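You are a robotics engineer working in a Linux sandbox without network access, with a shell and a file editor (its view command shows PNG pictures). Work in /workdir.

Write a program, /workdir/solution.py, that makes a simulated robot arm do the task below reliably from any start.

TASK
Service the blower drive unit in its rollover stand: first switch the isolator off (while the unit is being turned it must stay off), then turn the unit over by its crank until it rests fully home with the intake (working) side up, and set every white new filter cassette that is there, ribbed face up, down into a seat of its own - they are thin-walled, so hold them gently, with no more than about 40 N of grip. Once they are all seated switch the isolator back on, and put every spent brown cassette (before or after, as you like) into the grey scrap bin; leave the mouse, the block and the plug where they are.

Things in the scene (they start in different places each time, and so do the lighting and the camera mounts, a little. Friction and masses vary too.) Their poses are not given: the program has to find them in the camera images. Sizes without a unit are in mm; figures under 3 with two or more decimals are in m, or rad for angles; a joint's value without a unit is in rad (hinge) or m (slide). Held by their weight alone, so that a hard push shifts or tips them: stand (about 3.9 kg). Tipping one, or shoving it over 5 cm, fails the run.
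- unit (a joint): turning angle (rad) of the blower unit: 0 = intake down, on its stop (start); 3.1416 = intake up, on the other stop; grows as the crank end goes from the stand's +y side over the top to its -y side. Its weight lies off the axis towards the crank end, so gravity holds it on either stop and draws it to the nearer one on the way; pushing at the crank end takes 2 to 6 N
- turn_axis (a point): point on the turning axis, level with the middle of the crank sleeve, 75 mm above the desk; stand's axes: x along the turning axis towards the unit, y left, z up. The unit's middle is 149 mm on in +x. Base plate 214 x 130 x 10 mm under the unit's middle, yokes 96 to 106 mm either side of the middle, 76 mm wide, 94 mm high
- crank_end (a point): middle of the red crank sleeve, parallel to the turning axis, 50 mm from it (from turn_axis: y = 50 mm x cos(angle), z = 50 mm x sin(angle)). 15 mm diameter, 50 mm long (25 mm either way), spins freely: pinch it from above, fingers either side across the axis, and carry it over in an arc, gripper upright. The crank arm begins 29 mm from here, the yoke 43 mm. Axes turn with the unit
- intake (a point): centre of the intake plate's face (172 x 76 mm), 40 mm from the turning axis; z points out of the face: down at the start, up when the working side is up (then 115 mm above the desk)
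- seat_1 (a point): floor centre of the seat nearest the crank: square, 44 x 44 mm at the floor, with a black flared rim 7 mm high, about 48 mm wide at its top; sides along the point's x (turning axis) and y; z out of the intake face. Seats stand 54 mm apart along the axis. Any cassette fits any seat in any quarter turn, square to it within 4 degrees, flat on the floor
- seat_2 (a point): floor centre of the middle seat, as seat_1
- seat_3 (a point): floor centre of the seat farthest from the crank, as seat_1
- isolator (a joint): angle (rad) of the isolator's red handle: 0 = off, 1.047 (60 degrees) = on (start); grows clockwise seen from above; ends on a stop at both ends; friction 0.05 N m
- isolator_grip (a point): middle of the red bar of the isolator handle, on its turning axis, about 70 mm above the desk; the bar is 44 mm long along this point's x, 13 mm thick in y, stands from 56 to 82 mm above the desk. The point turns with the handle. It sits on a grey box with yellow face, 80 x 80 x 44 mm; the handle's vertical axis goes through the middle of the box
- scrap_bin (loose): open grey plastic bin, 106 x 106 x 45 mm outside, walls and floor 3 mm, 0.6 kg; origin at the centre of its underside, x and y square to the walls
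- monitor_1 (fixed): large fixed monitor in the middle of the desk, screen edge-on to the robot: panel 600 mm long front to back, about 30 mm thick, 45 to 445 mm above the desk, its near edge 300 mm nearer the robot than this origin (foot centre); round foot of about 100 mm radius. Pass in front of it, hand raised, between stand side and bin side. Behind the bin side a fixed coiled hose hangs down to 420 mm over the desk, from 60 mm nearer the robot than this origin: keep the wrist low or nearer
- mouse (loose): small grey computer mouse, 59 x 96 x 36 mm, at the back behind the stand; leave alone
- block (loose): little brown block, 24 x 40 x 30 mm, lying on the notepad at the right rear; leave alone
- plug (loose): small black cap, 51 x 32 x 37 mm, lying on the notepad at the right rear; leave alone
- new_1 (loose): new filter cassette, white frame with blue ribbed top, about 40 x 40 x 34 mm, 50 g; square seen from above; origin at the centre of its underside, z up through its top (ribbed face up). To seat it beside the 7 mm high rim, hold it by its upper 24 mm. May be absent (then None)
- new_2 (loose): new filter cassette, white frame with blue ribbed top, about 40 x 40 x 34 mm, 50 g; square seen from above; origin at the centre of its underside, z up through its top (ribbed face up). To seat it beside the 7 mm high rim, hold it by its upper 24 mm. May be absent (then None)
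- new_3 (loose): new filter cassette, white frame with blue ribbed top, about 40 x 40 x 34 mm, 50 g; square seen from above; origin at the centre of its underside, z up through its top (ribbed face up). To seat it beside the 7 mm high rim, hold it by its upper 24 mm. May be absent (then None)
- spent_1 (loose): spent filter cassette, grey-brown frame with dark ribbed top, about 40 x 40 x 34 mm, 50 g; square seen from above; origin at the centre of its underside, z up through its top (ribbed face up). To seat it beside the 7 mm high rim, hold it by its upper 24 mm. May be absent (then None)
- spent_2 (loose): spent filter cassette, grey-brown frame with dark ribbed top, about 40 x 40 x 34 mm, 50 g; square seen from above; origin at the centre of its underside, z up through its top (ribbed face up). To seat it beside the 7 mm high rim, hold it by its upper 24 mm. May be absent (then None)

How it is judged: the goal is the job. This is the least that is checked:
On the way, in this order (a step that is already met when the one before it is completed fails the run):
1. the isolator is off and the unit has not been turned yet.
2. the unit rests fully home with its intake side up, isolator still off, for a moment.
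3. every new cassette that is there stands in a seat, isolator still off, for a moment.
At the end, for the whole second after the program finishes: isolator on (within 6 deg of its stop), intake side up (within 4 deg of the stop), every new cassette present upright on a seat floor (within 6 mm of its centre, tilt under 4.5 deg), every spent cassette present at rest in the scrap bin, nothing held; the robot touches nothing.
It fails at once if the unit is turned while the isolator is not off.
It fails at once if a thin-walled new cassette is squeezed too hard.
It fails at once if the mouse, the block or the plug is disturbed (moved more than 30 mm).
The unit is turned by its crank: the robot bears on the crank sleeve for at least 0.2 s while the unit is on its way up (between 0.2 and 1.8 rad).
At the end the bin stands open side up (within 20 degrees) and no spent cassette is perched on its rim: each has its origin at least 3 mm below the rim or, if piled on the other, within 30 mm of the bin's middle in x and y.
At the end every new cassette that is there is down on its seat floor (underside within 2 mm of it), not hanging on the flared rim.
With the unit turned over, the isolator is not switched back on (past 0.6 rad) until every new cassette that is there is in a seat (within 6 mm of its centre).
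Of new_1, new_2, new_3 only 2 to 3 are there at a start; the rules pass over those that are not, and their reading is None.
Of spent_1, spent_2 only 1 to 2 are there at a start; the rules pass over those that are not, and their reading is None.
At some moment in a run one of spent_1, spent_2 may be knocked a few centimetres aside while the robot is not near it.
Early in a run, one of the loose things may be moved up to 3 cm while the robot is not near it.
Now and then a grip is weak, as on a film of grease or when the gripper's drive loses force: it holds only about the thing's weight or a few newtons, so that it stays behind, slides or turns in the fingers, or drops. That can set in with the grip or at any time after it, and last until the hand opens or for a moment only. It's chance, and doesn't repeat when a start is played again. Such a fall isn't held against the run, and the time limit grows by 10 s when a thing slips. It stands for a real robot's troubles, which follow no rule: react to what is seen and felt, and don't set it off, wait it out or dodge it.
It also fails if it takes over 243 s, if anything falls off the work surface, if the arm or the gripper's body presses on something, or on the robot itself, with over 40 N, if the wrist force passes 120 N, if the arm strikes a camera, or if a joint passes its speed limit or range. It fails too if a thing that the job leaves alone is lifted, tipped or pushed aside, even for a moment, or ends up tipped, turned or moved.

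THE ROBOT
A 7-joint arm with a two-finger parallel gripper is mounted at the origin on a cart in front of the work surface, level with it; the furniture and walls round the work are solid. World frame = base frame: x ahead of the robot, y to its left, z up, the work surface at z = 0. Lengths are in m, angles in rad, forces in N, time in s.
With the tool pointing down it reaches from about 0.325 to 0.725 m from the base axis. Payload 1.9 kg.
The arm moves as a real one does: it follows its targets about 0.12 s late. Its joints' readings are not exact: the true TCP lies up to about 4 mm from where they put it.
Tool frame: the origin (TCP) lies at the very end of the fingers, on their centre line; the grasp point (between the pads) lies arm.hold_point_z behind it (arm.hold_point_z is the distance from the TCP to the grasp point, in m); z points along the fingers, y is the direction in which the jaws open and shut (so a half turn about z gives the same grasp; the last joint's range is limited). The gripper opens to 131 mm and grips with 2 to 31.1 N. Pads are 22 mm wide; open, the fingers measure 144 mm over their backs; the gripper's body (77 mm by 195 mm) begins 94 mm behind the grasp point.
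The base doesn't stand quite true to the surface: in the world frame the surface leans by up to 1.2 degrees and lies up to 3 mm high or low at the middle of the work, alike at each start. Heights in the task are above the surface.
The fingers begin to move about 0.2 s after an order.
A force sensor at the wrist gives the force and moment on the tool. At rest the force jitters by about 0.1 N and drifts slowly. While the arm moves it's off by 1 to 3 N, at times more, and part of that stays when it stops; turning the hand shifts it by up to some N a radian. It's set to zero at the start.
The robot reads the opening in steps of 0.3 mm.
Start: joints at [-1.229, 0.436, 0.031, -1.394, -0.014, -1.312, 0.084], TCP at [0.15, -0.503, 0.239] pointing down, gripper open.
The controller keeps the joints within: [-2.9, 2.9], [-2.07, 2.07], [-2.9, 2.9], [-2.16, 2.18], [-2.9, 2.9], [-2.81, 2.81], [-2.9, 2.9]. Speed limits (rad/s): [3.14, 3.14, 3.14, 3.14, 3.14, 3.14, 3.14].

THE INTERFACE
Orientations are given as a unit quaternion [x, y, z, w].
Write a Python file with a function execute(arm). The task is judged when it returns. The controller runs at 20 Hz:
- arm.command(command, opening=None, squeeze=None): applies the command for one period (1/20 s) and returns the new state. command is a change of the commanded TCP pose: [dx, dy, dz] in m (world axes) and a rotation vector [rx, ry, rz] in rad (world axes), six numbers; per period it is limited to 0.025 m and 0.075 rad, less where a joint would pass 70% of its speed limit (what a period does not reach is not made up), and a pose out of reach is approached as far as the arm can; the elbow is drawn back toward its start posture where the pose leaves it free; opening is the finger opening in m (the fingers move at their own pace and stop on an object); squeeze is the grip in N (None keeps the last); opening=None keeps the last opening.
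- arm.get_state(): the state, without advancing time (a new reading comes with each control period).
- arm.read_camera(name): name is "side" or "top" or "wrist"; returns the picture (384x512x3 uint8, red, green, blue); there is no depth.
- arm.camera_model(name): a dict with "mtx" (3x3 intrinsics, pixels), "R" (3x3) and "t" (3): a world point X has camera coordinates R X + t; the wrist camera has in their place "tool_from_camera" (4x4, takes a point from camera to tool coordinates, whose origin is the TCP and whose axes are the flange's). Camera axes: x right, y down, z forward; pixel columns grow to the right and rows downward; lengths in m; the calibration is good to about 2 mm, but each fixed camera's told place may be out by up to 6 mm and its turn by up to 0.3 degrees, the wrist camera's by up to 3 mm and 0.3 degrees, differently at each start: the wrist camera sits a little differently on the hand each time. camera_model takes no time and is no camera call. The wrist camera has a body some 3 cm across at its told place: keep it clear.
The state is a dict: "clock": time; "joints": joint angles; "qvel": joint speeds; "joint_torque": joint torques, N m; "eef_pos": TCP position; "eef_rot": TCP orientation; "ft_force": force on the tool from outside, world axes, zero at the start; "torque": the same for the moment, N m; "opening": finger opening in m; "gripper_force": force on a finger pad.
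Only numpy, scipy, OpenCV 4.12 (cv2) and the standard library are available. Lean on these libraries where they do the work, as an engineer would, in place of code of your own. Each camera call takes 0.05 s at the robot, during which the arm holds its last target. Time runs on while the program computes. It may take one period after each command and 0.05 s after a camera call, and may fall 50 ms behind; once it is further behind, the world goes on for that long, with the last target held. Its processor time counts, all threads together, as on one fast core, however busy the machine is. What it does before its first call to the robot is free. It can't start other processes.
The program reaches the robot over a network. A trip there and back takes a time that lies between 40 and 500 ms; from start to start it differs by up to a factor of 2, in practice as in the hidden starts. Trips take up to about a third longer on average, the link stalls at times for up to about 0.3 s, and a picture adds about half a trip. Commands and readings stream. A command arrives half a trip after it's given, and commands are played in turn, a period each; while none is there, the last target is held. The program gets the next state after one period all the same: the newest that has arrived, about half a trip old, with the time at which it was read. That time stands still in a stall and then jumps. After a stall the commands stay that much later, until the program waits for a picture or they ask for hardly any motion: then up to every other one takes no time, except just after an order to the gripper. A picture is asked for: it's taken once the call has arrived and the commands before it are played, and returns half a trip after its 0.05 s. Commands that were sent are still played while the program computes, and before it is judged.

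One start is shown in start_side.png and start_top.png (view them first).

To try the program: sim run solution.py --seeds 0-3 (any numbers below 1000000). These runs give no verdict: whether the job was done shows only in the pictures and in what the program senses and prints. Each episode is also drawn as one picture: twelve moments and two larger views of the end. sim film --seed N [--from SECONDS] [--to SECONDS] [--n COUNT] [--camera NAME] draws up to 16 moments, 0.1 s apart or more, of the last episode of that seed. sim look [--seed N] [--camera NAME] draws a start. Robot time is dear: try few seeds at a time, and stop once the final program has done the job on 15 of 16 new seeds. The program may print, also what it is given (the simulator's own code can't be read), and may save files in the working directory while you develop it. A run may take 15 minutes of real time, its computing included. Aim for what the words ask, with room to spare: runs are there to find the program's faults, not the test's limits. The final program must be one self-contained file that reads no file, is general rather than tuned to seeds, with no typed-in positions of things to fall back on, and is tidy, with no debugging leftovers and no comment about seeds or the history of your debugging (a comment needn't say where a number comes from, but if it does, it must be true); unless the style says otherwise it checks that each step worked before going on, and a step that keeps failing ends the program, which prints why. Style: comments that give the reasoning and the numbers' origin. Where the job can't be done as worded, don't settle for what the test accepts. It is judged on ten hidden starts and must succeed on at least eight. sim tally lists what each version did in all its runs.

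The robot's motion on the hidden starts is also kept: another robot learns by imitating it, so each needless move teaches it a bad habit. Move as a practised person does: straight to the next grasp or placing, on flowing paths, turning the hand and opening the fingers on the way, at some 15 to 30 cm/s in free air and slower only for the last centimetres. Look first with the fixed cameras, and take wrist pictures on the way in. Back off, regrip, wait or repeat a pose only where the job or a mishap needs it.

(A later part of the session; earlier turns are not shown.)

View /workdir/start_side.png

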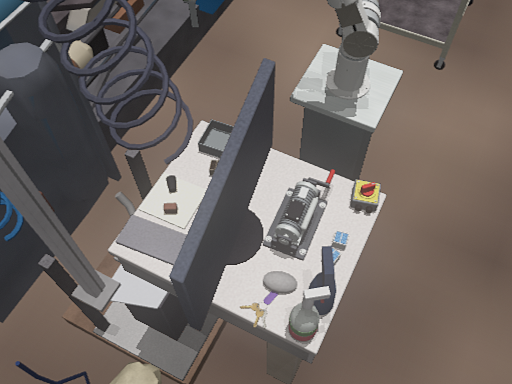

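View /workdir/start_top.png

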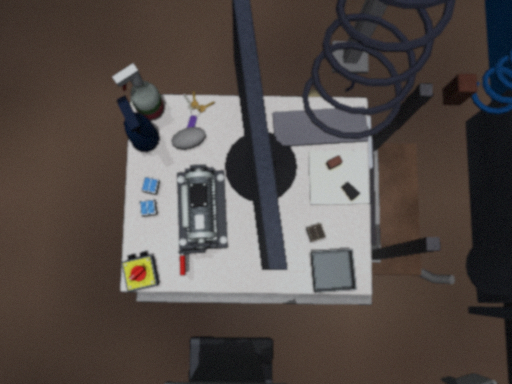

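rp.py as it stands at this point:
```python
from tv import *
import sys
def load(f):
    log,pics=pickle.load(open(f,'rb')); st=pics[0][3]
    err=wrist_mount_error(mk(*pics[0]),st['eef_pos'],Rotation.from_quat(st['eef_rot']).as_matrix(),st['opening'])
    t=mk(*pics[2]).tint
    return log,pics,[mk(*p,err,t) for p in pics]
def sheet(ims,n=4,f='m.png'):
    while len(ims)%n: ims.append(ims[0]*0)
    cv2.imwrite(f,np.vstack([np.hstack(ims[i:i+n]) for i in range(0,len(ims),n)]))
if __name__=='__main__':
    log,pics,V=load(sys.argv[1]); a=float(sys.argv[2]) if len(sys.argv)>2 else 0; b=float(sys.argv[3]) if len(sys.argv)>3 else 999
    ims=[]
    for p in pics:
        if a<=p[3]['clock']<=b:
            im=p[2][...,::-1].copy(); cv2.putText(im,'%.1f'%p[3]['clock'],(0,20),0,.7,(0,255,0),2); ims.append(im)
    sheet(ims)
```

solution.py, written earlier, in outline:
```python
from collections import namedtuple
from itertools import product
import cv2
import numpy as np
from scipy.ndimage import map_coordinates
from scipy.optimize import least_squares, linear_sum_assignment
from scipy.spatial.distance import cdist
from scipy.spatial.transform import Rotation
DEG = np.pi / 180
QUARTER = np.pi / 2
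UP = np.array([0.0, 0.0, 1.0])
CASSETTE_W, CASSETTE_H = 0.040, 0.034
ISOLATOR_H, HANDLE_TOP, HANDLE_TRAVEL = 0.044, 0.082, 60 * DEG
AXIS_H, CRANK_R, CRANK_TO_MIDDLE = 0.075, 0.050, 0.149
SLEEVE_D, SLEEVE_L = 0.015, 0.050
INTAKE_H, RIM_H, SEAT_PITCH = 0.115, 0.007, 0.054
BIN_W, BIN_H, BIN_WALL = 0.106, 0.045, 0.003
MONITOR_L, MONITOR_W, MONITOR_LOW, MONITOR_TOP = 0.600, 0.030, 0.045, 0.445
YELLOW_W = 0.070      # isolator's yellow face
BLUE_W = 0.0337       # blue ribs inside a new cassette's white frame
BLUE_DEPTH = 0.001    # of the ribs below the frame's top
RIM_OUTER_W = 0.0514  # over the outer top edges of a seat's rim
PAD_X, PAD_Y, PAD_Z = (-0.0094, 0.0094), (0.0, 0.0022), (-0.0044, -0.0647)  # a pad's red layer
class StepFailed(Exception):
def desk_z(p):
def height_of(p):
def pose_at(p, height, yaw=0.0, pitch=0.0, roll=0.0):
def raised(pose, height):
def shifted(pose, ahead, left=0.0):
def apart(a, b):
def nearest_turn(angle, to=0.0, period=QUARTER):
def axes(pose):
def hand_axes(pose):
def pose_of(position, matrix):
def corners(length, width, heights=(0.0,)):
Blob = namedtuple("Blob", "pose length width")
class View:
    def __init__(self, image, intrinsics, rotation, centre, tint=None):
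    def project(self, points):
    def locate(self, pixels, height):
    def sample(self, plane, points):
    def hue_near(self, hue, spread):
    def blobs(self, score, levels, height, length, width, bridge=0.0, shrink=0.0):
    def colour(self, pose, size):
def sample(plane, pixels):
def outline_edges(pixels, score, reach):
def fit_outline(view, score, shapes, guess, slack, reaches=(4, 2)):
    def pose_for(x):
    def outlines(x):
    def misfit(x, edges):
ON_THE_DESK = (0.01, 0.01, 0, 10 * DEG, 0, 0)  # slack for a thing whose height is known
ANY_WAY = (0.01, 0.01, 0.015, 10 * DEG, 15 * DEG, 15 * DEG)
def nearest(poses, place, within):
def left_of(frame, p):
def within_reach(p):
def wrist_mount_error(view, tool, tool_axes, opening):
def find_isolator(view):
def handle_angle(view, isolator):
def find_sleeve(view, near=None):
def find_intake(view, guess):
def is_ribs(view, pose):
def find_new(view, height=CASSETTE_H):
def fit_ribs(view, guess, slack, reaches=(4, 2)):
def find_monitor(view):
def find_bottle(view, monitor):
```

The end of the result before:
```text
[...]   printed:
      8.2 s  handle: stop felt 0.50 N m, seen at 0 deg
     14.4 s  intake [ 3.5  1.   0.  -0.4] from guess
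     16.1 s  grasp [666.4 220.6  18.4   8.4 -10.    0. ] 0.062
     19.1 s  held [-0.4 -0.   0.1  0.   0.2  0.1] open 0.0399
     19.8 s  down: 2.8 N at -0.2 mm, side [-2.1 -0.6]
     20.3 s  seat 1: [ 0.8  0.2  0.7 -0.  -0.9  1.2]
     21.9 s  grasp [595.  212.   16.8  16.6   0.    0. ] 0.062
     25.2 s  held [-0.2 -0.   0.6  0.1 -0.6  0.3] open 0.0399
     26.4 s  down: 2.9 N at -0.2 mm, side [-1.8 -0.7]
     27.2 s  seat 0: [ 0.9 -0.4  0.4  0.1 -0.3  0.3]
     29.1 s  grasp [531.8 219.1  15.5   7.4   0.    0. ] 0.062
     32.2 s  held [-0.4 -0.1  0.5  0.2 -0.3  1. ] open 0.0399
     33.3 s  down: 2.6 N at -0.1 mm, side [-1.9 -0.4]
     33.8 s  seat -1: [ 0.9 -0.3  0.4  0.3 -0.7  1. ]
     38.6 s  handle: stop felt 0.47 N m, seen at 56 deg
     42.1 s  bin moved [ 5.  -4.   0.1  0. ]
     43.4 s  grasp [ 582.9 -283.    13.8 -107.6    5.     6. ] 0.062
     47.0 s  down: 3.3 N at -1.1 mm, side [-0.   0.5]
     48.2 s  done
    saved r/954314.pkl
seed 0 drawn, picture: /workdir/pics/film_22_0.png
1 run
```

```bash
cd /workdir; sim run dbg.py --seeds 1-8 | grep -v -E "printed|drawn"
```

```text
seed 1: ran (47.91 s, 0.42 s of it while the program computed)
  peaks (forces smoothed over 0.04 s; joint_speed as a share of its limit): {'wrist_N': 14.69, 'joint_speed': 0.38}
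      7.4 s  handle: stop felt 0.49 N m, seen at -1 deg
     13.7 s  intake [ 4.4  1.1  0.  -0.2] from guess
     15.3 s  grasp [665.7 212.6  18.2 -12.9 -10.    0. ] 0.062
     18.5 s  held [ 0.1  0.3  1.8  0.2 -1.9  0.9] open 0.0399
     19.1 s  down: 5.0 N at -0.5 mm, side [-2.3  1.2]
     19.6 s  seat 1: [ 0.7 -0.2  0.9  0.3 -1.1 -1.9]
     21.4 s  grasp [523.6 223.1  15.2  -6.    0.    0. ] 0.062
     24.5 s  held [ 0.2 -0.1  2.1 -0.2 -0.7  0.1] open 0.0399
     25.5 s  down: 2.8 N at -1.3 mm, side [-0.4  0.9]
     26.0 s  seat -1: [ 0.9  0.   0.7 -0.1 -1.   0.6]
     30.6 s  handle: stop felt 0.39 N m, seen at 57 deg
     34.0 s  bin moved [  7.9 -12.7   0.1   0. ]
     36.6 s  grasp [ 534.6 -257.5   12.9   22.4   -5.     6. ] 0.051
     40.0 s  down: 5.5 N at -0.2 mm, side [-0.9  1.4]
     42.1 s  grasp [ 575.5 -218.8   14.1   -9.9   -5.    12. ] 0.062
     45.4 s  down: 3.0 N at -0.7 mm, side [-0.   0.7]
     46.5 s  done
    saved r/927013.pkl
seed 2: ran (50.02 s, 0.17 s of it while the program computed)
  peaks (forces smoothed over 0.04 s; joint_speed as a share of its limit): {'wrist_N': 11.79, 'joint_speed': 0.46}
      7.8 s  handle: stop felt 0.54 N m, seen at -1 deg
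     14.3 s  intake [ 5.2  0.4  0.  -0.8] from guess
     15.9 s  grasp [666.8 213.6  18.4   7.2 -10.    0. ] 0.062
     18.9 s  held [-1.6 -0.3 -1.1 -0.3 -0.6  0.8] open 0.0399
     19.8 s  down: 2.7 N at 0.3 mm, side [-1.4  0.4]
     20.5 s  seat 1: [ 0.   0.1 -1.1 -0.3  0.9  1.1]
     22.2 s  grasp [592.9 212.   16.8  -1.4   0.    0. ] 0.062
     25.3 s  held [-0.2 -0.2  0.2 -0.2 -0.4  0.5] open 0.0399
     26.5 s  down: 5.5 N at -0.4 mm, side [-1.9  0.3]
     27.2 s  seat 0: [-0.4 -0.  -0.4 -0.1 -0.8  0.5]
     28.9 s  grasp [525.  213.8  15.4   3.8   0.    0. ] 0.062
     32.2 s  held [ 0.2 -0.2  0.2 -0.3 -0.9  0.6] open 0.0399
     33.3 s  down: 2.9 N at -0.4 mm, side [-1.   0.2]
     33.9 s  seat -1: [ 0.1 -0.2  0.  -0.4 -1.   0.5]
     38.9 s  handle: stop felt 0.39 N m, seen at 59 deg
     42.2 s  bin moved [ 7.3 -5.6  0.1 -2. ]
     43.7 s  grasp [ 600.5 -251.2   14.5  -70.9    5.    12. ] 0.062
     47.3 s  down: 2.8 N at -1.2 mm, side [-0.5 -0.6]
     48.5 s  done
    saved r/990573.pkl
seed 3: ran (47.26 s, 0.25 s of it while the program computed)
  peaks (forces smoothed over 0.04 s; joint_speed as a share of its limit): {'wrist_N': 12.07, 'joint_speed': 0.38}
      7.5 s  handle: stop felt 0.52 N m, seen at -1 deg
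     13.8 s  intake [ 3.1  0.9  0.  -0.6] from guess
     15.7 s  grasp [663.8 212.2  18.2  12.4 -10.    0. ] 0.062
     18.6 s  held [ 0.  -0.1  1.  -0.1  0.3  1.3] open 0.0399
     19.5 s  down: 2.9 N at -0.3 mm, side [-0.9 -0.4]
     20.0 s  seat 1: [ 1.3 -0.1  0.5  0.3  2.   0.3]
     21.8 s  grasp [524.9 222.1  15.2   3.6   0.    0. ] 0.062
     24.9 s  held [-0.3 -0.1  0.7 -0.2 -0.7  0.7] open 0.0399
     26.0 s  down: 3.3 N at -0.2 mm, side [-0.9  0.2]
     26.5 s  seat -1: [ 0.8 -0.1  0.6 -0.1 -0.1  1.2]
     31.0 s  handle: stop felt 0.45 N m, seen at 57 deg
     34.3 s  bin moved [ 3.  -0.8  0.1 -2. ]
     35.7 s  grasp [ 537.5 -257.3   13.  -126.9    5.     0. ] 0.062
     39.4 s  down: 3.9 N at -0.4 mm, side [-0.7  0.6]
     41.6 s  grasp [ 574.5 -211.    14.3  -83.8   15.     6. ] 0.062
     44.8 s  down: 3.1 N at -0.3 mm, side [0.2 0.1]
     45.9 s  done
    saved r/927527.pkl
seed 4: ran (48.79 s, 0.12 s of it while the program computed)
  peaks (forces smoothed over 0.04 s; joint_speed as a share of its limit): {'wrist_N': 12.34, 'joint_speed': 0.38}
      8.7 s  handle: stop felt 0.50 N m, seen at -2 deg
     15.0 s  intake [ 4.4  0.3  0.  -0.6] from guess
     16.7 s  grasp [655.3 236.4  18.1 -11.9 -10.    0. ] 0.062
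     19.8 s  held [-0.3  0.6  0.9  0.2  0.   0.7] open 0.0399
     20.6 s  down: 3.4 N at -0.4 mm, side [-0.3  0.1]
     21.1 s  seat 1: [ 1.1 -1.   0.6 -0.  -2.4  0.1]
     22.8 s  grasp [594.5 227.1  16.7 -15.7   0.    0. ] 0.062
     25.9 s  held [ 0.6  0.  -0.3  0.   0.2 -0. ] open 0.0399
     26.7 s  down: 12.7 N at 0.4 mm, side [-0.6 -0.5]
     27.3 s  seat 0: [ 0.3 -0.5  0.2  0.2  0.2  0.1]
     29.0 s  grasp [532.6 224.5  15.4  -1.6   0.    0. ] 0.062
     32.1 s  held [ 0.4  0.1 -2.7  0.4  1.2 -1.1] open 0.0399
     32.9 s  down: 4.4 N at 3.3 mm, side [ 0.8 -0.3]
     33.3 s  seat -1: [ 1.1 -1.2  0.7  0.4 -1.3  0.5]
     38.3 s  handle: stop felt 0.46 N m, seen at 57 deg
     41.6 s  bin moved [  8.6 -10.3   0.1  -2. ]
     43.1 s  grasp [ 574.1 -308.6   13.5  -86.6    0.     6. ] 0.051
     46.3 s  down: 4.6 N at -0.8 mm, side [-0.9  0.9]
     47.3 s  done
    saved r/966189.pkl
seed 5: ran (43.85 s, 0.17 s of it while the program computed)
  peaks (forces smoothed over 0.04 s; joint_speed as a share of its limit): {'wrist_N': 14.22, 'joint_speed': 0.51}
      7.5 s  handle: stop felt 0.46 N m, seen at -1 deg
     14.3 s  intake [ 5.   3.   0.  -0.3] from guess
     16.0 s  grasp [664.3 221.9  18.3  11.8 -10.    0. ] 0.062
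     19.0 s  held [-0.7 -0.2 -0.2  0.   0.4  0. ] open 0.0399
     19.9 s  down: 3.5 N at -0.1 mm, side [-1.  -0.5]
     20.3 s  seat 1: [ 1.  -0.3  0.6 -0.2  0.2  0.4]
     22.3 s  grasp [523.9 208.5  15.2 -15.4   0.    0. ] 0.062
     25.5 s  held [ 0.3 -0.2  1.1  0.1  0.3 -0.5] open 0.0399
     26.6 s  down: 2.5 N at -1.2 mm, side [-0.8 -0.2]
     27.1 s  seat -1: [ 0.7 -0.4 -0.  -0.  -0.6 -0.6]
     32.0 s  handle: stop felt 0.42 N m, seen at 57 deg
     35.7 s  bin moved [  6.2 -16.3   0.    2. ]
     37.2 s  grasp [ 596.1 -318.9   13.8    9.2   -5.     0. ] 0.062
     41.0 s  down: 2.5 N at 0.5 mm, side [-0.7 -0.1]
     42.3 s  done
    saved r/921312.pkl
seed 6: stopped at 40.23 s: the arm or the gripper's body pressed on something with over 40 N (gripper body/arm wrist3 on monitor_1_c0) (40.23 s, 0.57 s of it while the program computed)
  peaks (forces smoothed over 0.04 s; joint_speed as a share of its limit): {'wrist_N': 41.13, 'joint_speed': 0.4}
      8.4 s  handle: stop felt 0.51 N m, seen at -2 deg
     15.1 s  intake [ 4.1  1.   0.  -0.3] from guess
     16.8 s  grasp [670.1 224.5  18.4   2.  -10.    0. ] 0.062
     20.1 s  held [-0.4 -0.1  0.6 -0.1 -0.4  0.3] open 0.0399
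     21.1 s  down: 2.9 N at -0.1 mm, side [-1.4 -0.5]
     21.8 s  seat 1: [ 1.3  0.4  0.5 -0.2 -0.9  1.5]
     23.6 s  grasp [530.8 213.5  15.3   4.3   0.    0. ] 0.062
     26.7 s  held [-0.3 -0.   0.2 -0.1 -0.4  0.3] open 0.0399
     27.8 s  down: 3.6 N at -0.1 mm, side [-1.7  0.1]
     28.3 s  seat -1: [ 0.7  0.   0.4  0.1 -0.6  0.4]
     33.0 s  handle: stop felt 0.47 N m, seen at 57 deg
     36.4 s  bin moved [-0.4 16.   0.1  0. ]
     38.9 s  binning: the hand bumped into something near [ 0.515 -0.166  0.112]
     39.2 s  found [ 560.2 -144.4   32.    69.6    0.     0. ]
seed 7: ran (47.8 s, 0.13 s of it while the program computed)
  peaks (forces smoothed over 0.04 s; joint_speed as a share of its limit): {'wrist_N': 16.53, 'joint_speed': 0.39}
      7.5 s  handle: stop felt 0.53 N m, seen at 1 deg
     14.3 s  intake [3.3 2.8 0.  0.4] from guess
     15.9 s  grasp [667.8 220.2  18.4   5.9 -10.    0. ] 0.062
     18.9 s  held [-0.3 -0.1  1.  -0.  -1.3 -1.3] open 0.0399
     19.5 s  down: 6.2 N at 4.6 mm, side [-0.8  0.6]
     20.0 s  seat 1: [ 1.5  0.7  1.3 -0.4 -0.2 -0.8]
     21.9 s  grasp [529.  209.5  15.3  -6.2   0.    0. ] 0.062
     25.1 s  held [ 0.6  0.  -2.4  0.2  1.8 -0.8] open 0.0399
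     25.9 s  down: 11.1 N at 2.6 mm, side [-3.5  0.6]
     26.4 s  seat -1: [-0.5 -1.   0.3  0.3  0.1 -0.7]
     30.9 s  handle: stop felt 0.46 N m, seen at 56 deg
     34.2 s  bin moved [ 2.7 -3.3  0.   0. ]
     35.6 s  grasp [ 557.2 -227.8   13.7  -81.8   10.     6. ] 0.062
     38.8 s  down: 3.9 N at -0.6 mm, side [-0.5  0.2]
     41.0 s  grasp [ 520.1 -340.8   12.1  -30.1    0.     0. ] 0.062
     44.9 s  down: 5.0 N at 0.2 mm, side [-0.9  0.5]
     46.2 s  done
    saved r/795737.pkl
seed 8: ran (49.4 s, 0.26 s of it while the program computed)
  peaks (forces smoothed over 0.04 s; joint_speed as a share of its limit): {'wrist_N': 10.11, 'joint_speed': 0.38}
      7.7 s  handle: stop felt 0.44 N m, seen at 0 deg
     14.1 s  intake [ 4.5 -0.   0.  -0.9] from guess
     15.8 s  grasp [668.1 219.9  18.4  13.7 -10.    0. ] 0.062
     18.9 s  held [-0.4 -0.3  0.5 -0.6 -0.8  1.5] open 0.0399
     19.9 s  down: 3.9 N at -0.0 mm, side [-0.4  0.2]
     20.3 s  seat 1: [ 0.6 -0.   0.7 -0.4  0.4  1.2]
     22.3 s  grasp [593.2 224.5  16.7 -11.5   0.    0. ] 0.062
     25.4 s  held [ 0.1 -0.2  1.1 -0.  -0.6  0.5] open 0.0399
     26.7 s  down: 3.5 N at -0.8 mm, side [-0.3  0.4]
     27.5 s  seat 0: [ 0.3  0.   0.6 -0.1 -0.3  0.6]
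     29.1 s  grasp [528.  212.8  15.3  -9.    0.    0. ] 0.062
     32.2 s  held [-0.  -0.2  0.6 -0.2 -0.5  0.4] open 0.0399
     33.3 s  down: 2.6 N at -0.5 mm, side [0.1 0.4]
     33.8 s  seat -1: [ 0.1 -0.2  0.4 -0.1 -0.3 -0.1]
     38.2 s  handle: stop felt 0.39 N m, seen at 57 deg
     41.9 s  bin moved [3.  0.  0.1 0. ]
     43.3 s  grasp [ 592.5 -263.2   14.3 -100.6   10.     6. ] 0.062
     46.8 s  down: 3.3 N at -0.1 mm, side [-0.6  0.9]
     47.9 s  done
    saved r/963192.pkl
8 run
```

```bash
cd /workdir; ls pics | tail -9; cat > t12.py <<'E'
from rp import *
ims=[]
for f in sys.argv[1:]:
    log,pics,V=load(f); k=[i for i,p in enumerate(pics) if p[0]=='top'][1]
    mo=find_monitor(V[1]); err=(find_isolator(V[1])-find_isolator(V[2]))[:3]*[1,1,0]; V[k].centre=V[k].centre-err; mo[:3]-=err
    b0=find_bin(V[k],shifted(mo,-.2,-.24),.15,.003,np.arange(-40,50,5)*DEG); v=V[k+1]
    b1=find_bin(v,b0,.016,.001,b0[3]+np.arange(-6,7,2)*DEG)
    print(f,F(mo),F(b0),F(b1),[F(q) for q in find_spent(V[k],mo)],[F(fit_spent(v,q)) for q in find_spent(v,mo)])
    im=cv2.resize(pics[k+1][2][:300,106:406,::-1],None,fx=1.6,fy=1.6); kk=dict(s=1.6,off=(106,0)); draw(im,v,b0,corners(.106,.106),(0,0,255),**kk); draw(im,v,b1,corners(.106,.106),**kk); ims.append(im)
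    u=(V[k].project(b0[:3])-40).astype(int); im=cv2.resize(pics[k][2][u[1]:u[1]+80,u[0]:u[0]+80,::-1],None,fx=6,fy=6,interpolation=cv2.INTER_CUBIC); draw(im,V[k],b0,corners(.106,.106),(0,0,255),s=6,off=u); draw(im,V[k],b1,corners(.106,.106),s=6,off=u); ims.append(im)
sheet(ims)
E
python3 t12.py r/{954314,927013,990573,927527,966189,921312,795737,963192}.pkl; sim film --seed 6 --from 33 --to 40.2 --n 12 --camera top
```

View /workdir/m.png

```text
film_30_6.png
film_30_7.png
film_30_8.png
look_1.png
look_2.png
look_3.png
look_4.png
look_5.png
look_6.png
r/954314.pkl [721.4 -60.5   2.    7.7] [ 438.2 -265.    39.8    0. ] [ 443.2 -269.    39.9    0. ] [array([ 559.5, -236. ,   31.5,  -17. ])] [array([ 582.6, -285.4,   31.8,  -18.1])]
r/927013.pkl [723.  -60.7   1.9   7.7] [ 442.1 -264.2   39.9   -5. ] [ 450.  -276.9   40.    -5. ] [array([ 541.8, -297.2,   30.8,  -20.8]), array([ 568.7, -217.6,   31.8,   -9. ])] [array([ 577.4, -221.6,   32.1,   79.6]), array([ 537.3, -258.9,   31. ,   21.1])]
r/990573.pkl [719.7 -61.7   2.    7.7] [ 445.2 -290.6   39.8    5. ] [ 452.5 -296.3   40.     3. ] [array([ 593.4, -253.6,   32.1,  -72.4])] [array([ 599. , -255.4,   32.3,   19. ])]
r/927527.pkl [723.8 -58.2   1.9   7.8] [ 435.4 -294.8   39.6    5. ] [ 438.4 -295.7   39.7    3. ] [array([ 532. , -255.1,   30.8,  -38.1]), array([ 570.1, -212.2,   31.9,   -1.7])] [array([ 576.6, -215.2,   32.1,    6.1]), array([ 537. , -258.1,   31. ,   54.9])]
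r/966189.pkl [723.  -59.3   1.8   7.6] [ 430.3 -260.5   39.7    0. ] [ 439.  -270.8   39.8   -2. ] [array([ 564.3, -305.1,   31.3,    2.8])] [array([ 572.7, -310.7,   31.4,    0. ])]
r/921312.pkl [720.7 -60.1   1.9   7.6] [ 434.1 -286.9   39.6   -5. ] [ 440.3 -303.2   39.7   -3. ] [array([ 588. , -312.3,   31.7,  -79.8])] [array([ 597.4, -321. ,   31.9,    7.9]), None, None]
r/795737.pkl [720.5 -58.3   1.9   8.1] [ 449.7 -266.5   40.1   -5. ] [ 452.5 -269.8   40.1   -5. ] [array([ 517.6, -336.9,   30.1,  -31.8]), array([ 551.1, -227.2,   31.4,  -82.3])] [array([ 556.8, -230.7,   31.5,    7. ])]
r/963192.pkl [721.2 -60.3   1.8   7.8] [ 438.7 -298.2   39.7    0. ] [ 441.7 -298.2   39.7    0. ] [array([ 583.5, -261.6,   31.9,  -13. ])] [array([ 591.9, -265.8,   32.1,  -11.1])]
picture: /workdir/pics/part_0_6.png
```

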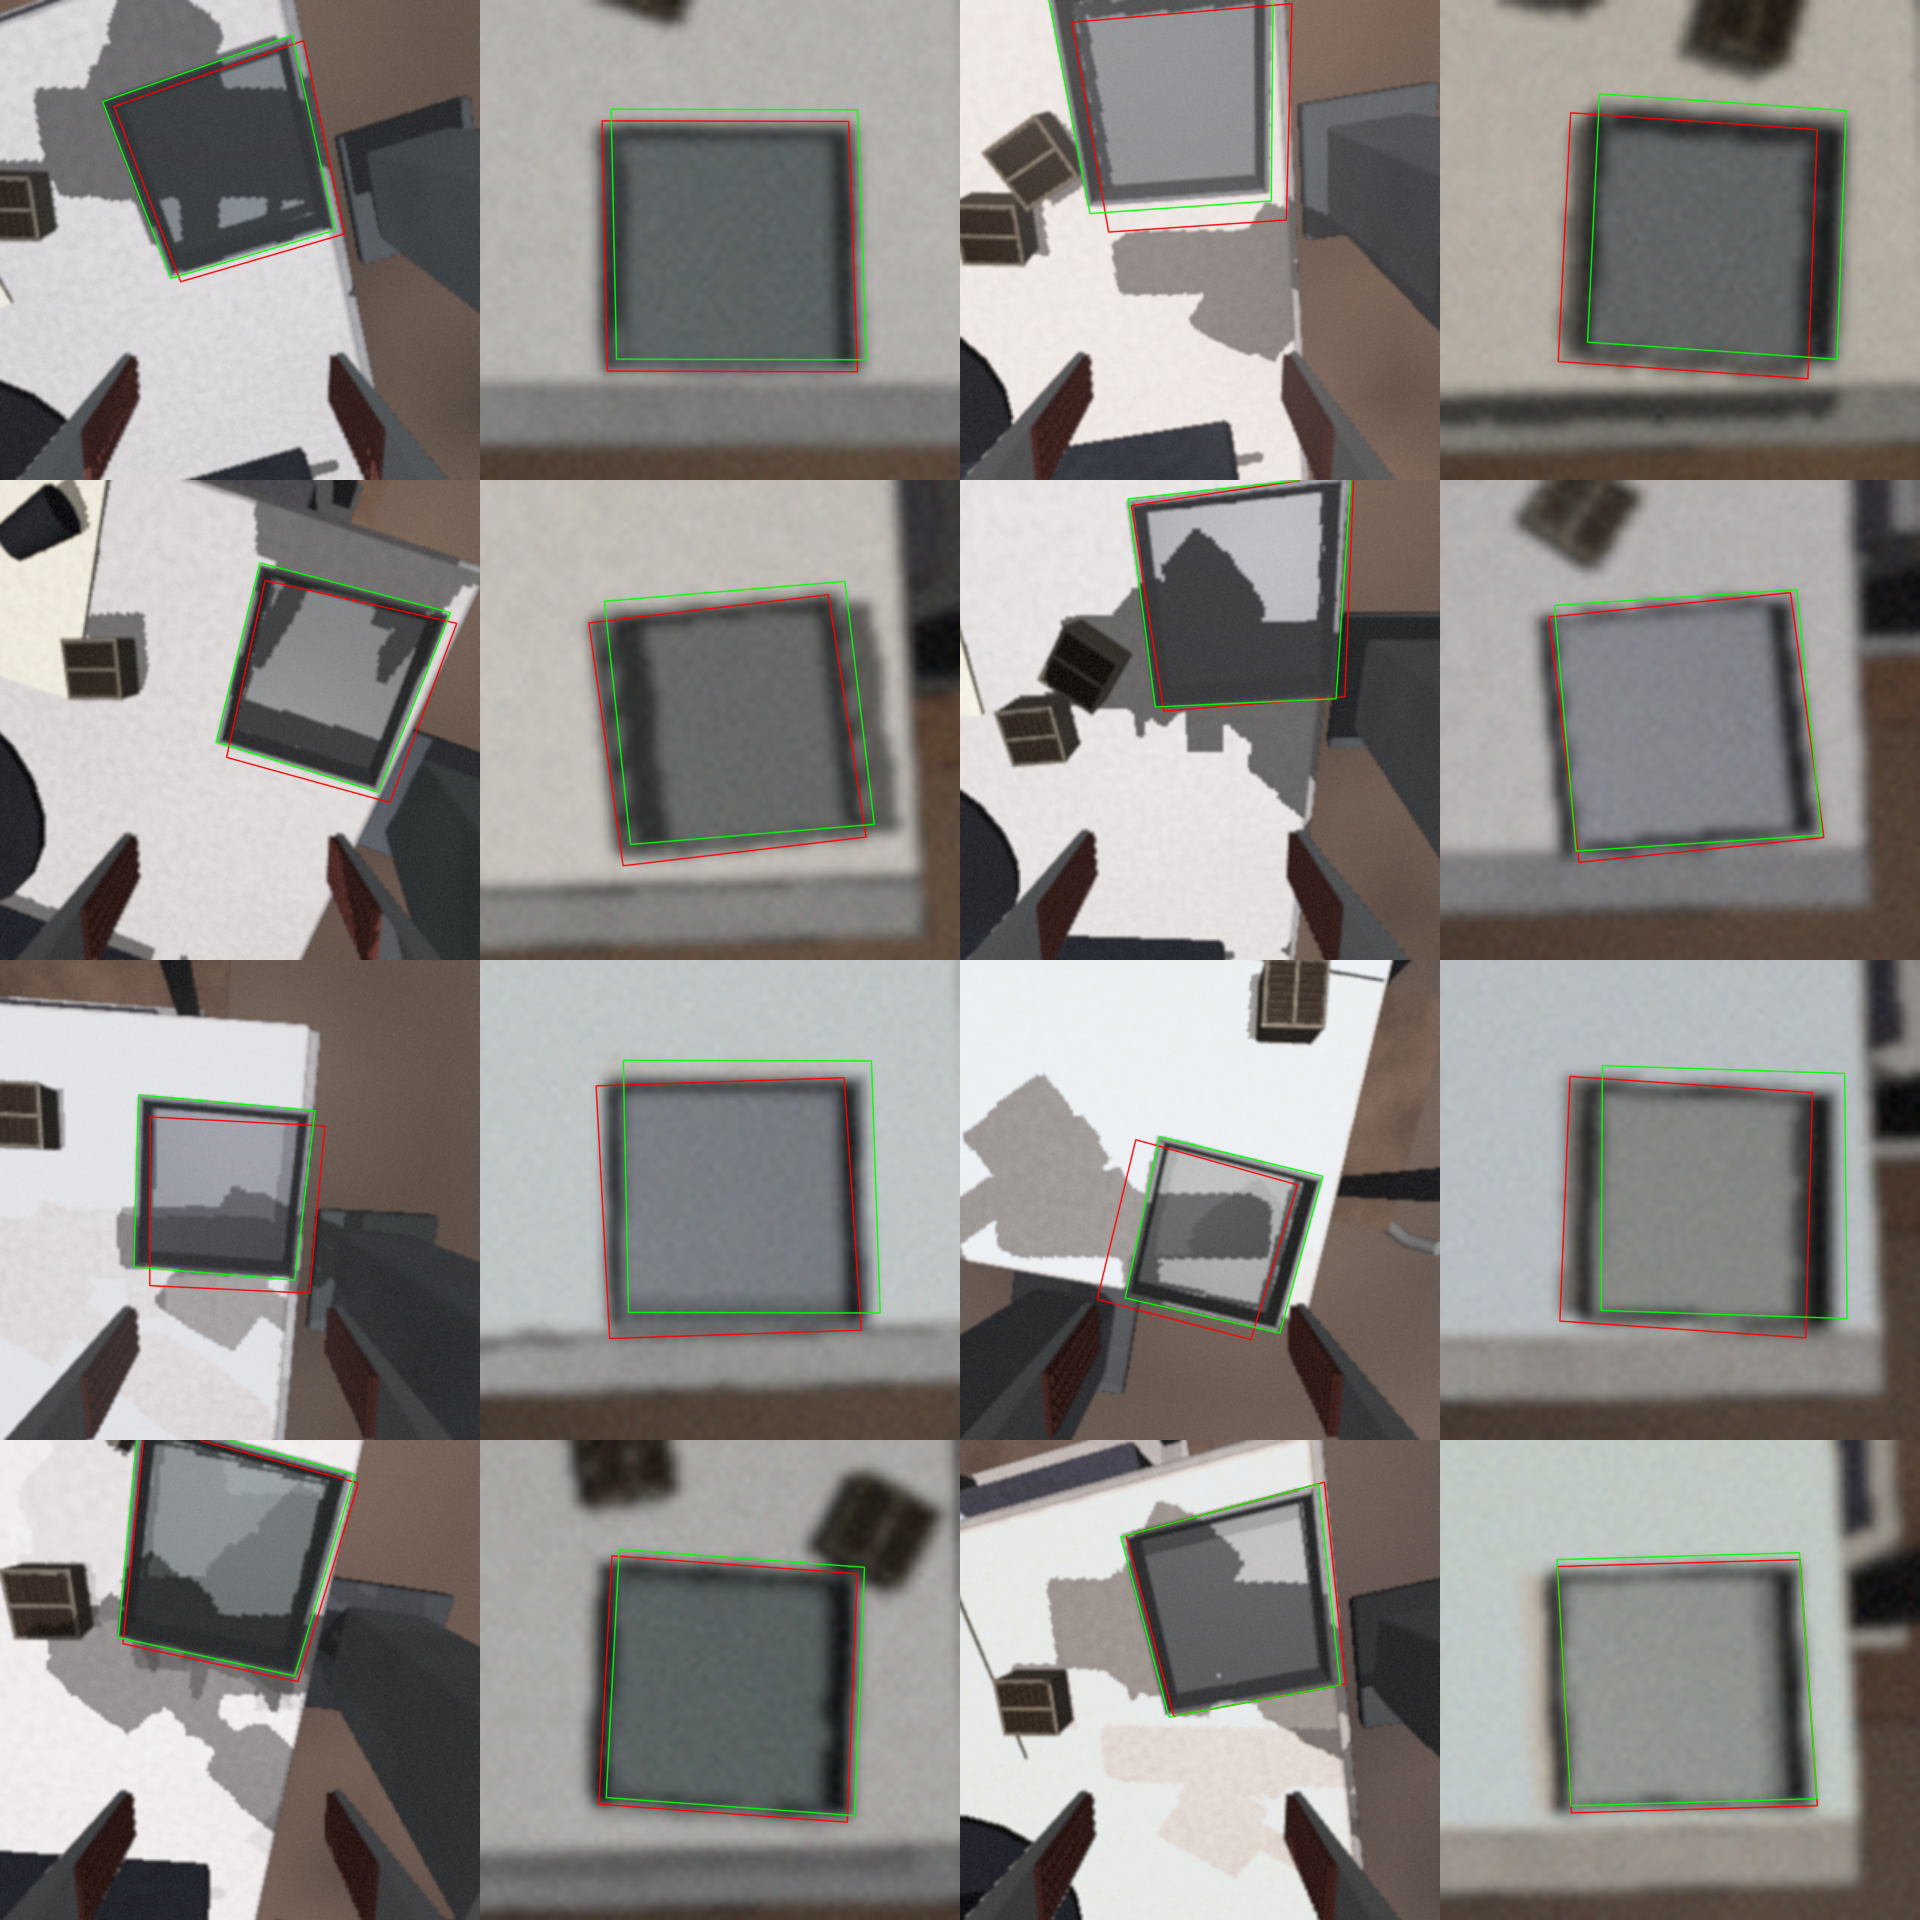

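View /workdir/pics/part_0_6.png

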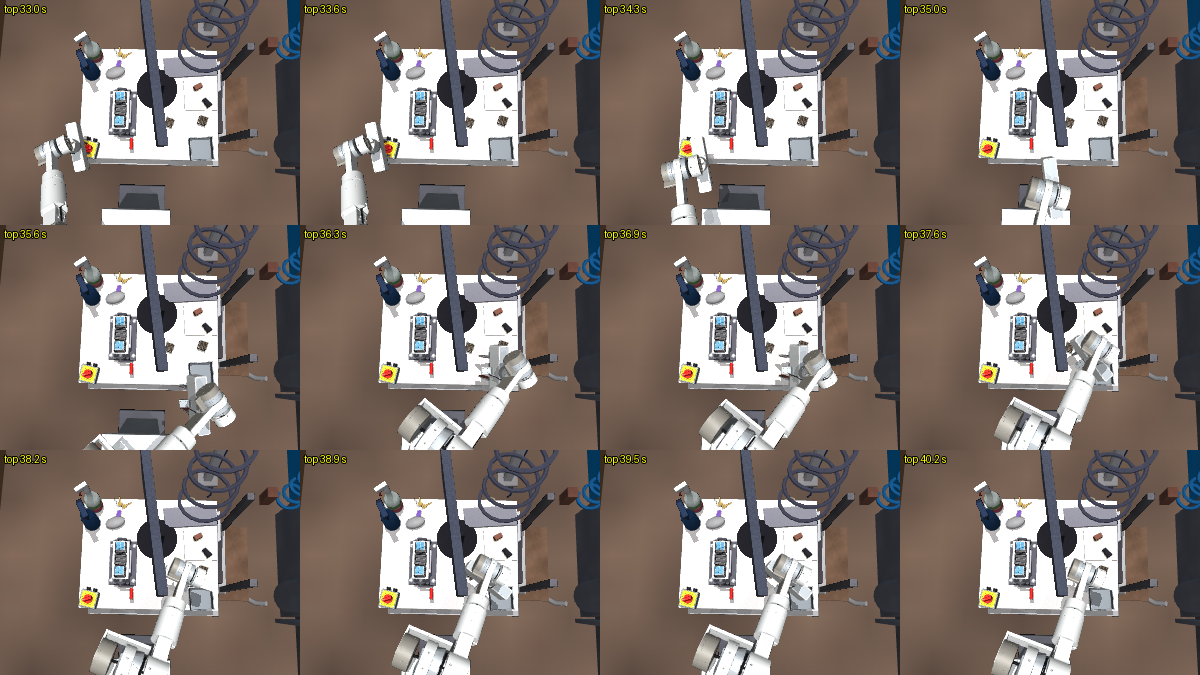

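```bash
cd /workdir; cat > t13.py <<'E'
from solution import *
np.set_printoptions(precision=3,suppress=True,linewidth=200)
J=Job.__new__(Job); J.monitor=pose_at((.7215,-.060),0,7.8*DEG); J.isolator=pose_at((.43,.22),.044); J.intake=pose_at((.59,.08),.115); J.seated=set(); J.new=[]; J.binned=[]; J.keepsakes=[]; J.bottle=None
J.spent=[pose_at((.565,-.30),.034,-.3)]; J.bin=pose_at((.44,-.295),.045,.05)
top=pose_at((.560,-.144),.034,69.6*DEG)
for w in (-60,0,-90):
    h,o=roomiest(cassette_grasps(top,w*DEG,1.5),J.obstacles(),.08); print(h[:3],h[3:]/DEG,o,[round(clearance(raised(h,z),o,J.obstacles()[:1]),3) for z in (.016,.08,.11)])
E
python3 t13.py; sim film --seed 6 --from 36.3 --to 40.2 --n 8 --camera wrist
```

```bash
cd /workdir; ls -t pics | head -2; cp pics/$(ls -t pics | head -1) m2.png; cp pics/film_30_6.png m.png
```

View /workdir/m.png

```text
[ 0.561 -0.141  0.015] [ 69.6 -27.    0. ] 0.051 [np.float64(0.007), np.float64(0.001), np.float64(0.001)]
[ 0.561 -0.141  0.015] [ 69.6 -27.    0. ] 0.051 [np.float64(0.007), np.float64(0.001), np.float64(0.001)]
[ 0.561 -0.141  0.015] [ 69.6 -27.    0. ] 0.051 [np.float64(0.007), np.float64(0.001), np.float64(0.001)]
picture: /workdir/pics/part_1_6.png
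```

```text
part_1_6.png
part_0_6.png
```

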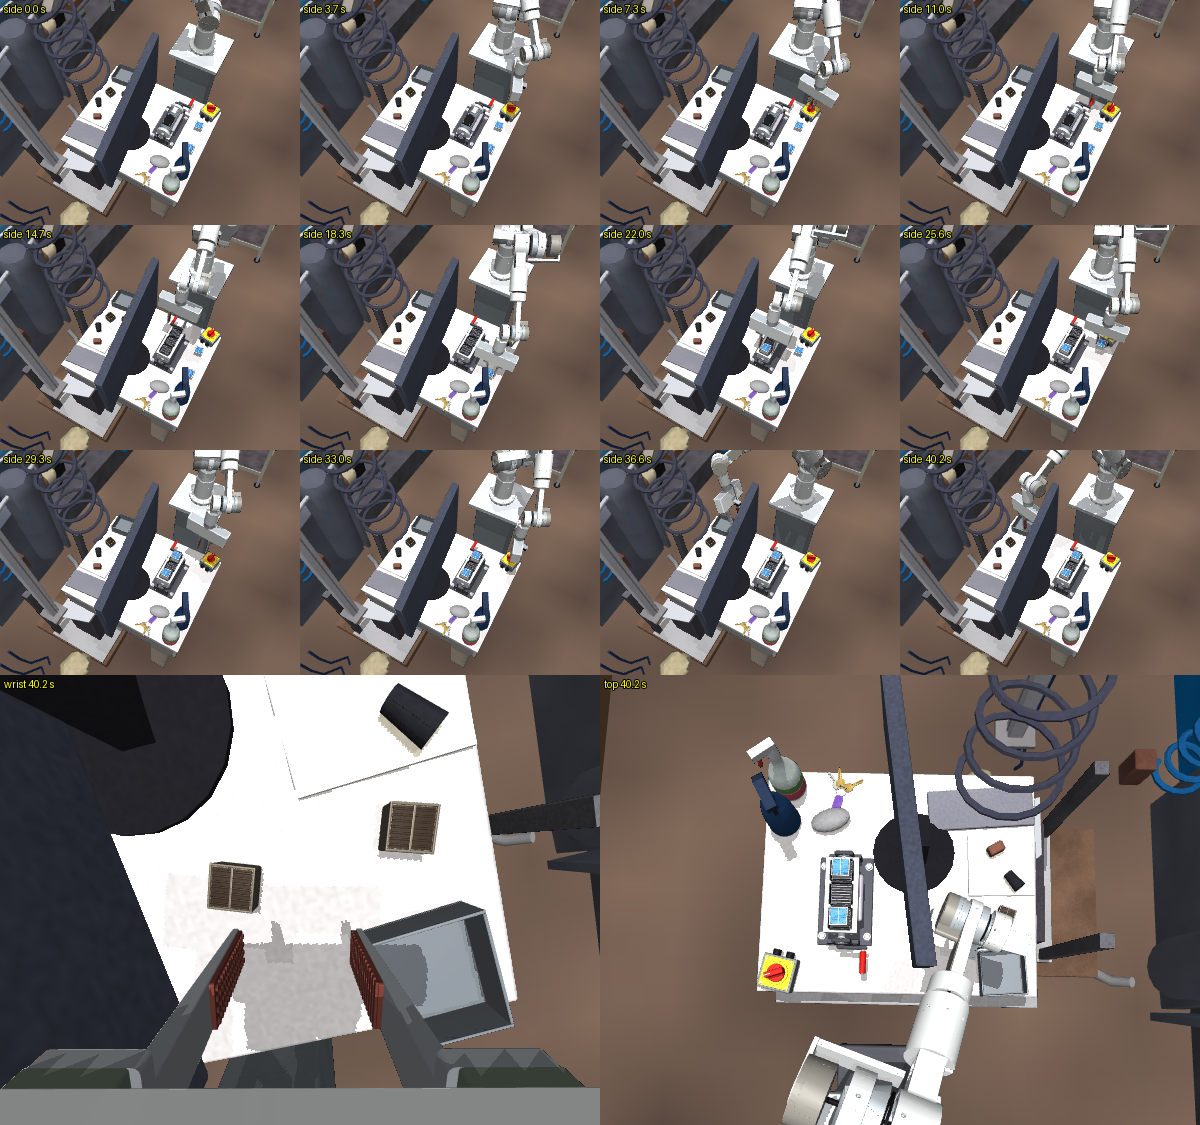

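```bash
cd /workdir; cat > t14.py <<'E'
import pickle,sys,numpy as np
for f in sys.argv[1:]:
    log,pics=pickle.load(open(f,'rb')); cmd=None; seg=[];out=[]
    for c,k,s in log:
        if k.get('opening') is not None: cmd=k['opening']
        if cmd==0: seg.append((s['clock'],s['gripper_force'],s['opening']))
        elif seg:
            a=np.array(seg); i=np.argmax(a[:,1]>1); a=a[i:]; out.append('%.0fs F%.1f-%.1f o%.1f-%.1f'%(a[0,0],a[1:,1].min(initial=99),a[:,1].max(),a[:,2].min()*1e3,a[:,2].max()*1e3)); seg=[]
    print(f,*out,sep=' | ')
E
python3 t14.py r/{954314,927013,990573,927527,966189,921312,795737,963192}.pkl
python3 - <<'E'
import pickle,numpy as np
np.set_printoptions(precision=1,suppress=True)
log,pics=pickle.load(open('/workdir/r/795737.pkl','rb'))
for c,k,s in log:
    if 18.8<s['clock']<20 or 25<s['clock']<26.3: print(round(s['clock'],2),c[:3]*1e3,s['eef_pos']*1e3,s['ft_force'],round(s['gripper_force'],1))
E
```

```text
r/954314.pkl | 5s F14.9-15.7 o13.1-13.4 | 11s F20.0-20.3 o14.4-14.4 | 17s F20.0-20.0 o39.9-39.9 | 23s F20.0-20.0 o39.9-39.9 | 30s F20.0-20.0 o39.9-39.9 | 36s F15.0-15.5 o13.1-13.4 | 45s F19.7-19.8 o40.5-40.5
r/927013.pkl | 5s F15.0-15.7 o13.1-13.4 | 10s F20.0-20.2 o14.4-14.4 | 17s F20.0-20.2 o39.9-39.9 | 23s F20.0-20.0 o39.9-39.9 | 28s F15.0-15.6 o13.1-15.0 | 38s F19.6-19.7 o40.5-40.9 | 43s F19.3-19.5 o42.2-42.2
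r/990573.pkl | 5s F14.9-15.5 o13.1-13.4 | 10s F20.0-20.3 o14.4-14.4 | 17s F20.0-20.0 o39.9-39.9 | 24s F20.0-20.0 o39.9-39.9 | 30s F20.0-20.0 o39.9-39.9 | 36s F15.0-15.5 o13.1-13.4 | 45s F19.3-19.4 o41.9-42.2
r/927527.pkl | 5s F14.9-15.6 o13.1-13.4 | 10s F20.0-20.2 o14.4-14.4 | 17s F20.0-20.0 o39.9-39.9 | 23s F20.0-20.0 o39.9-39.9 | 29s F15.0-15.6 o13.1-13.4 | 37s F19.9-19.9 o39.9-39.9 | 43s F19.7-19.8 o40.5-40.9
r/966189.pkl | 5s F15.0-15.6 o13.1-13.4 | 11s F20.0-20.4 o14.4-14.4 | 18s F20.0-20.2 o39.9-39.9 | 24s F3.5-20.0 o39.9-39.9 | 30s F4.6-20.0 o39.9-39.9 | 36s F15.0-15.5 o13.1-13.4 | 44s F19.5-19.6 o40.5-40.9
r/921312.pkl | 5s F14.9-15.5 o13.1-13.4 | 10s F20.0-20.4 o14.4-14.4 | 17s F20.0-20.2 o39.9-39.9 | 24s F20.0-20.0 o39.9-39.9 | 30s F15.0-15.6 o13.1-13.4 | 39s F20.0-20.0 o39.9-39.9
r/795737.pkl | 5s F14.9-15.7 o13.1-13.4 | 10s F20.0-20.3 o14.4-14.4 | 17s F3.6-20.0 o39.9-39.9 | 23s F4.5-20.0 o39.9-39.9 | 29s F15.0-15.5 o13.1-13.4 | 37s F19.7-19.9 o40.5-40.5 | 42s F20.0-20.0 o39.9-39.9
r/963192.pkl | 5s F14.9-15.5 o13.1-13.4 | 10s F20.0-20.2 o14.4-14.4 | 17s F20.0-20.0 o39.9-39.9 | 24s F20.0-20.0 o39.9-39.9 | 30s F20.0-20.0 o39.9-39.9 | 36s F15.0-15.6 o13.1-13.7 | 45s F19.7-19.9 o40.5-40.5
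18.98 [ 0.   0.  -0.4] [651.9  79.1 152.9] [-0.3  0.1 -0.4] 3.6
19.03 [ 0.1  0.  -1.5] [651.8  79.1 152.8] [-0.5  0.2 -0.6] 20.0
19.08 [ 0.2  0.  -2.7] [651.8  79.1 152.7] [-0.3  0.  -0.6] 20.0
19.13 [ 0.1  0.  -3.2] [651.9  79.1 152.7] [ 0.2 -0.  -0.7] 20.0
19.18 [ 0.   0.  -3.1] [652.2  79.1 152.4] [-0.1 -0.  -0.6] 20.0
19.23 [ 0.  0. -3.] [652.9  78.9 150.9] [-0.4 -0.1  0.3] 20.0
19.28 [ 0.   0.  -2.8] [652.8  78.9 147.8] [-0.7 -1.  -0.5] 20.0
19.33 [ 0.   0.  -2.2] [652.3  78.9 144. ] [-0.1 -0.5 -1. ] 20.0
19.38 [ 0.   0.  -1.3] [652.   79.  140.3] [-0.5 -0.6 -1.3] 20.0
19.43 [ 0.   0.  -0.4] [652.   79.  137.4] [-0.8 -0.4 -0.9] 20.0
19.48 [ 0.   0.  -0.3] [653.6  79.  137. ] [ 0.9  0.  -0.2] 20.0
19.53 [ 0.   0.  -0.3] [654.3  78.8 136.8] [-0.8  0.6  5.6] 20.0
19.58 [0. 0. 0.] [654.3  78.8 136.8] [-3.1  0.2  9. ] 20.0
19.62 [0. 0. 0.] [654.3  78.8 136.7] [-4.1  0.2 10.2] 20.0
19.68 [0. 0. 0.] [654.3  78.8 136.7] [-4.3  0.4 10.5] 20.0
19.73 [0. 0. 0.] [654.3  78.8 136.7] [-4.4  0.4 10.8] 20.0
19.78 [0. 0. 0.] [654.3  78.8 136.7] [-4.7  0.5 11. ] 20.0
19.84 [0. 0. 0.] [654.2  78.7 135.1] [-0.9  1.3  0.5] 0.0
19.88 [0. 0. 0.] [652.4  78.4 131.8] [-0.1  1.2 -0.7] 0.0
25.16 [-0.  -0.  -0.4] [542.4  75.6 178.1] [-0.8  0.1 -0.4] 20.0
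25.21 [-0.1 -0.  -1.5] [542.3  75.8 178. ] [-0.4  0.3 -0.5] 20.0
25.25 [-0.1 -0.  -3.1] [542.3  75.9 177.9] [-0.6  0.4 -0. ] 20.0
25.31 [-0.2 -0.  -5.3] [542.5  75.8 177.4] [-0.5  0.2 -0. ] 20.0
25.37 [-0.3 -0.  -7.1] [542.6  75.8 175.9] [-0.2  0.1  0.7] 20.0
25.41 [-0.3 -0.  -7.3] [542.7  75.9 173.7] [ 0.6 -0.5  0.6] 20.0
25.46 [-0.2 -0.  -5.9] [542.7  75.9 169.2] [ 0.6 -0.5 -0.5] 20.0
25.51 [-0.1 -0.  -4.1] [542.2  75.5 162.8] [0.5 0.3 0. ] 20.0
25.57 [-0.1 -0.  -3.2] [541.2  75.1 154.2] [-0.3 -0.6 -0.7] 20.0
25.61 [-0.  -0.  -2.9] [540.4  75.1 148.6] [-0.3 -0.7 -0.2] 20.0
25.66 [-0.  -0.  -2.8] [540.1  75.2 143.5] [-0.6 -0.9  0.6] 20.0
25.71 [ 0.   0.  -2.2] [540.3  75.2 140. ] [-0.1  0.1 -0.3] 20.0
25.76 [ 0.   0.  -1.3] [540.7  75.1 137.3] [-0.9 -0.  -0.3] 20.0
25.81 [ 0.   0.  -0.4] [540.9  75.1 134.7] [-0.8  0.5 -0.5] 20.0
25.86 [ 0.   0.  -0.3] [540.6  75.  132.4] [-3.5  0.6 11. ] 20.0
25.91 [0. 0. 0.] [541.9  75.  132.5] [-1.3  0.1  4.7] 20.0
25.95 [0. 0. 0.] [541.9  75.  132.5] [-2.9  0.4  8.9] 20.0
26.01 [0. 0. 0.] [541.9  75.  132.5] [-3.1  0.2  9.8] 20.0
26.06 [0. 0. 0.] [541.9  75.  132.4] [-3.3  0.2 10. ] 20.0
26.1 [0. 0. 0.] [541.9  75.  132.4] [-3.3  0.2 10.4] 20.0
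26.16 [0. 0. 0.] [542.4  75.1 131.5] [ 0.4 -1.   0.9] 0.0
26.21 [0. 0. 0.] [540.9  75.2 129. ] [-0.9 -0.4 -0.7] 0.0
```

```bash
cd /workdir; cat > t15.py <<'E'
import pickle,sys,numpy as np
for f in sys.argv[1:]:
    log,pics=pickle.load(open(f,'rb')); cmd=None; out=[]; prev=0
    for c,k,s in log:
        if k.get('opening') is not None: cmd=k['opening']
        F=s['gripper_force']
        if cmd==0 and abs(F-prev)>2.5: out.append('%.2f F%.1f o%.1f y%.0f z%.0f'%(s['clock'],F,s['opening']*1e3,s['eef_pos'][1]*1e3,s['eef_pos'][2]*1e3))
        prev=F
    print(f,*out,sep='\n   ')
E
python3 t15.py r/{966189,795737}.pkl
```

```text
r/966189.pkl
   5.44 F14.9 o13.1 y220 z59
   11.10 F20.0 o14.4 y129 z56
   17.98 F20.2 o39.9 y236 z18
   24.06 F20.0 o39.9 y227 z15
   24.25 F5.1 o39.9 y227 z15
   24.35 F20.0 o39.9 y226 z18
   30.32 F20.0 o39.9 y224 z14
   30.81 F8.4 o39.9 y224 z49
   30.86 F4.6 o39.9 y224 z61
   30.91 F20.0 o39.9 y224 z74
   35.62 F15.3 o13.1 y219 z58
   44.26 F19.6 o40.9 y-309 z13
r/795737.pkl
   5.33 F15.0 o13.1 y223 z59
   10.02 F20.0 o14.4 y122 z57
   17.25 F20.0 o39.9 y221 z18
   18.98 F3.6 o39.9 y79 z153
   19.03 F20.0 o39.9 y79 z153
   23.32 F20.0 o39.9 y209 z14
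   24.72 F7.0 o39.9 y121 z179
   24.87 F20.0 o39.9 y89 z179
   28.70 F15.3 o13.1 y221 z58
   36.88 F19.7 o40.5 y-228 z13
   42.32 F20.0 o39.9 y-341 z12
```

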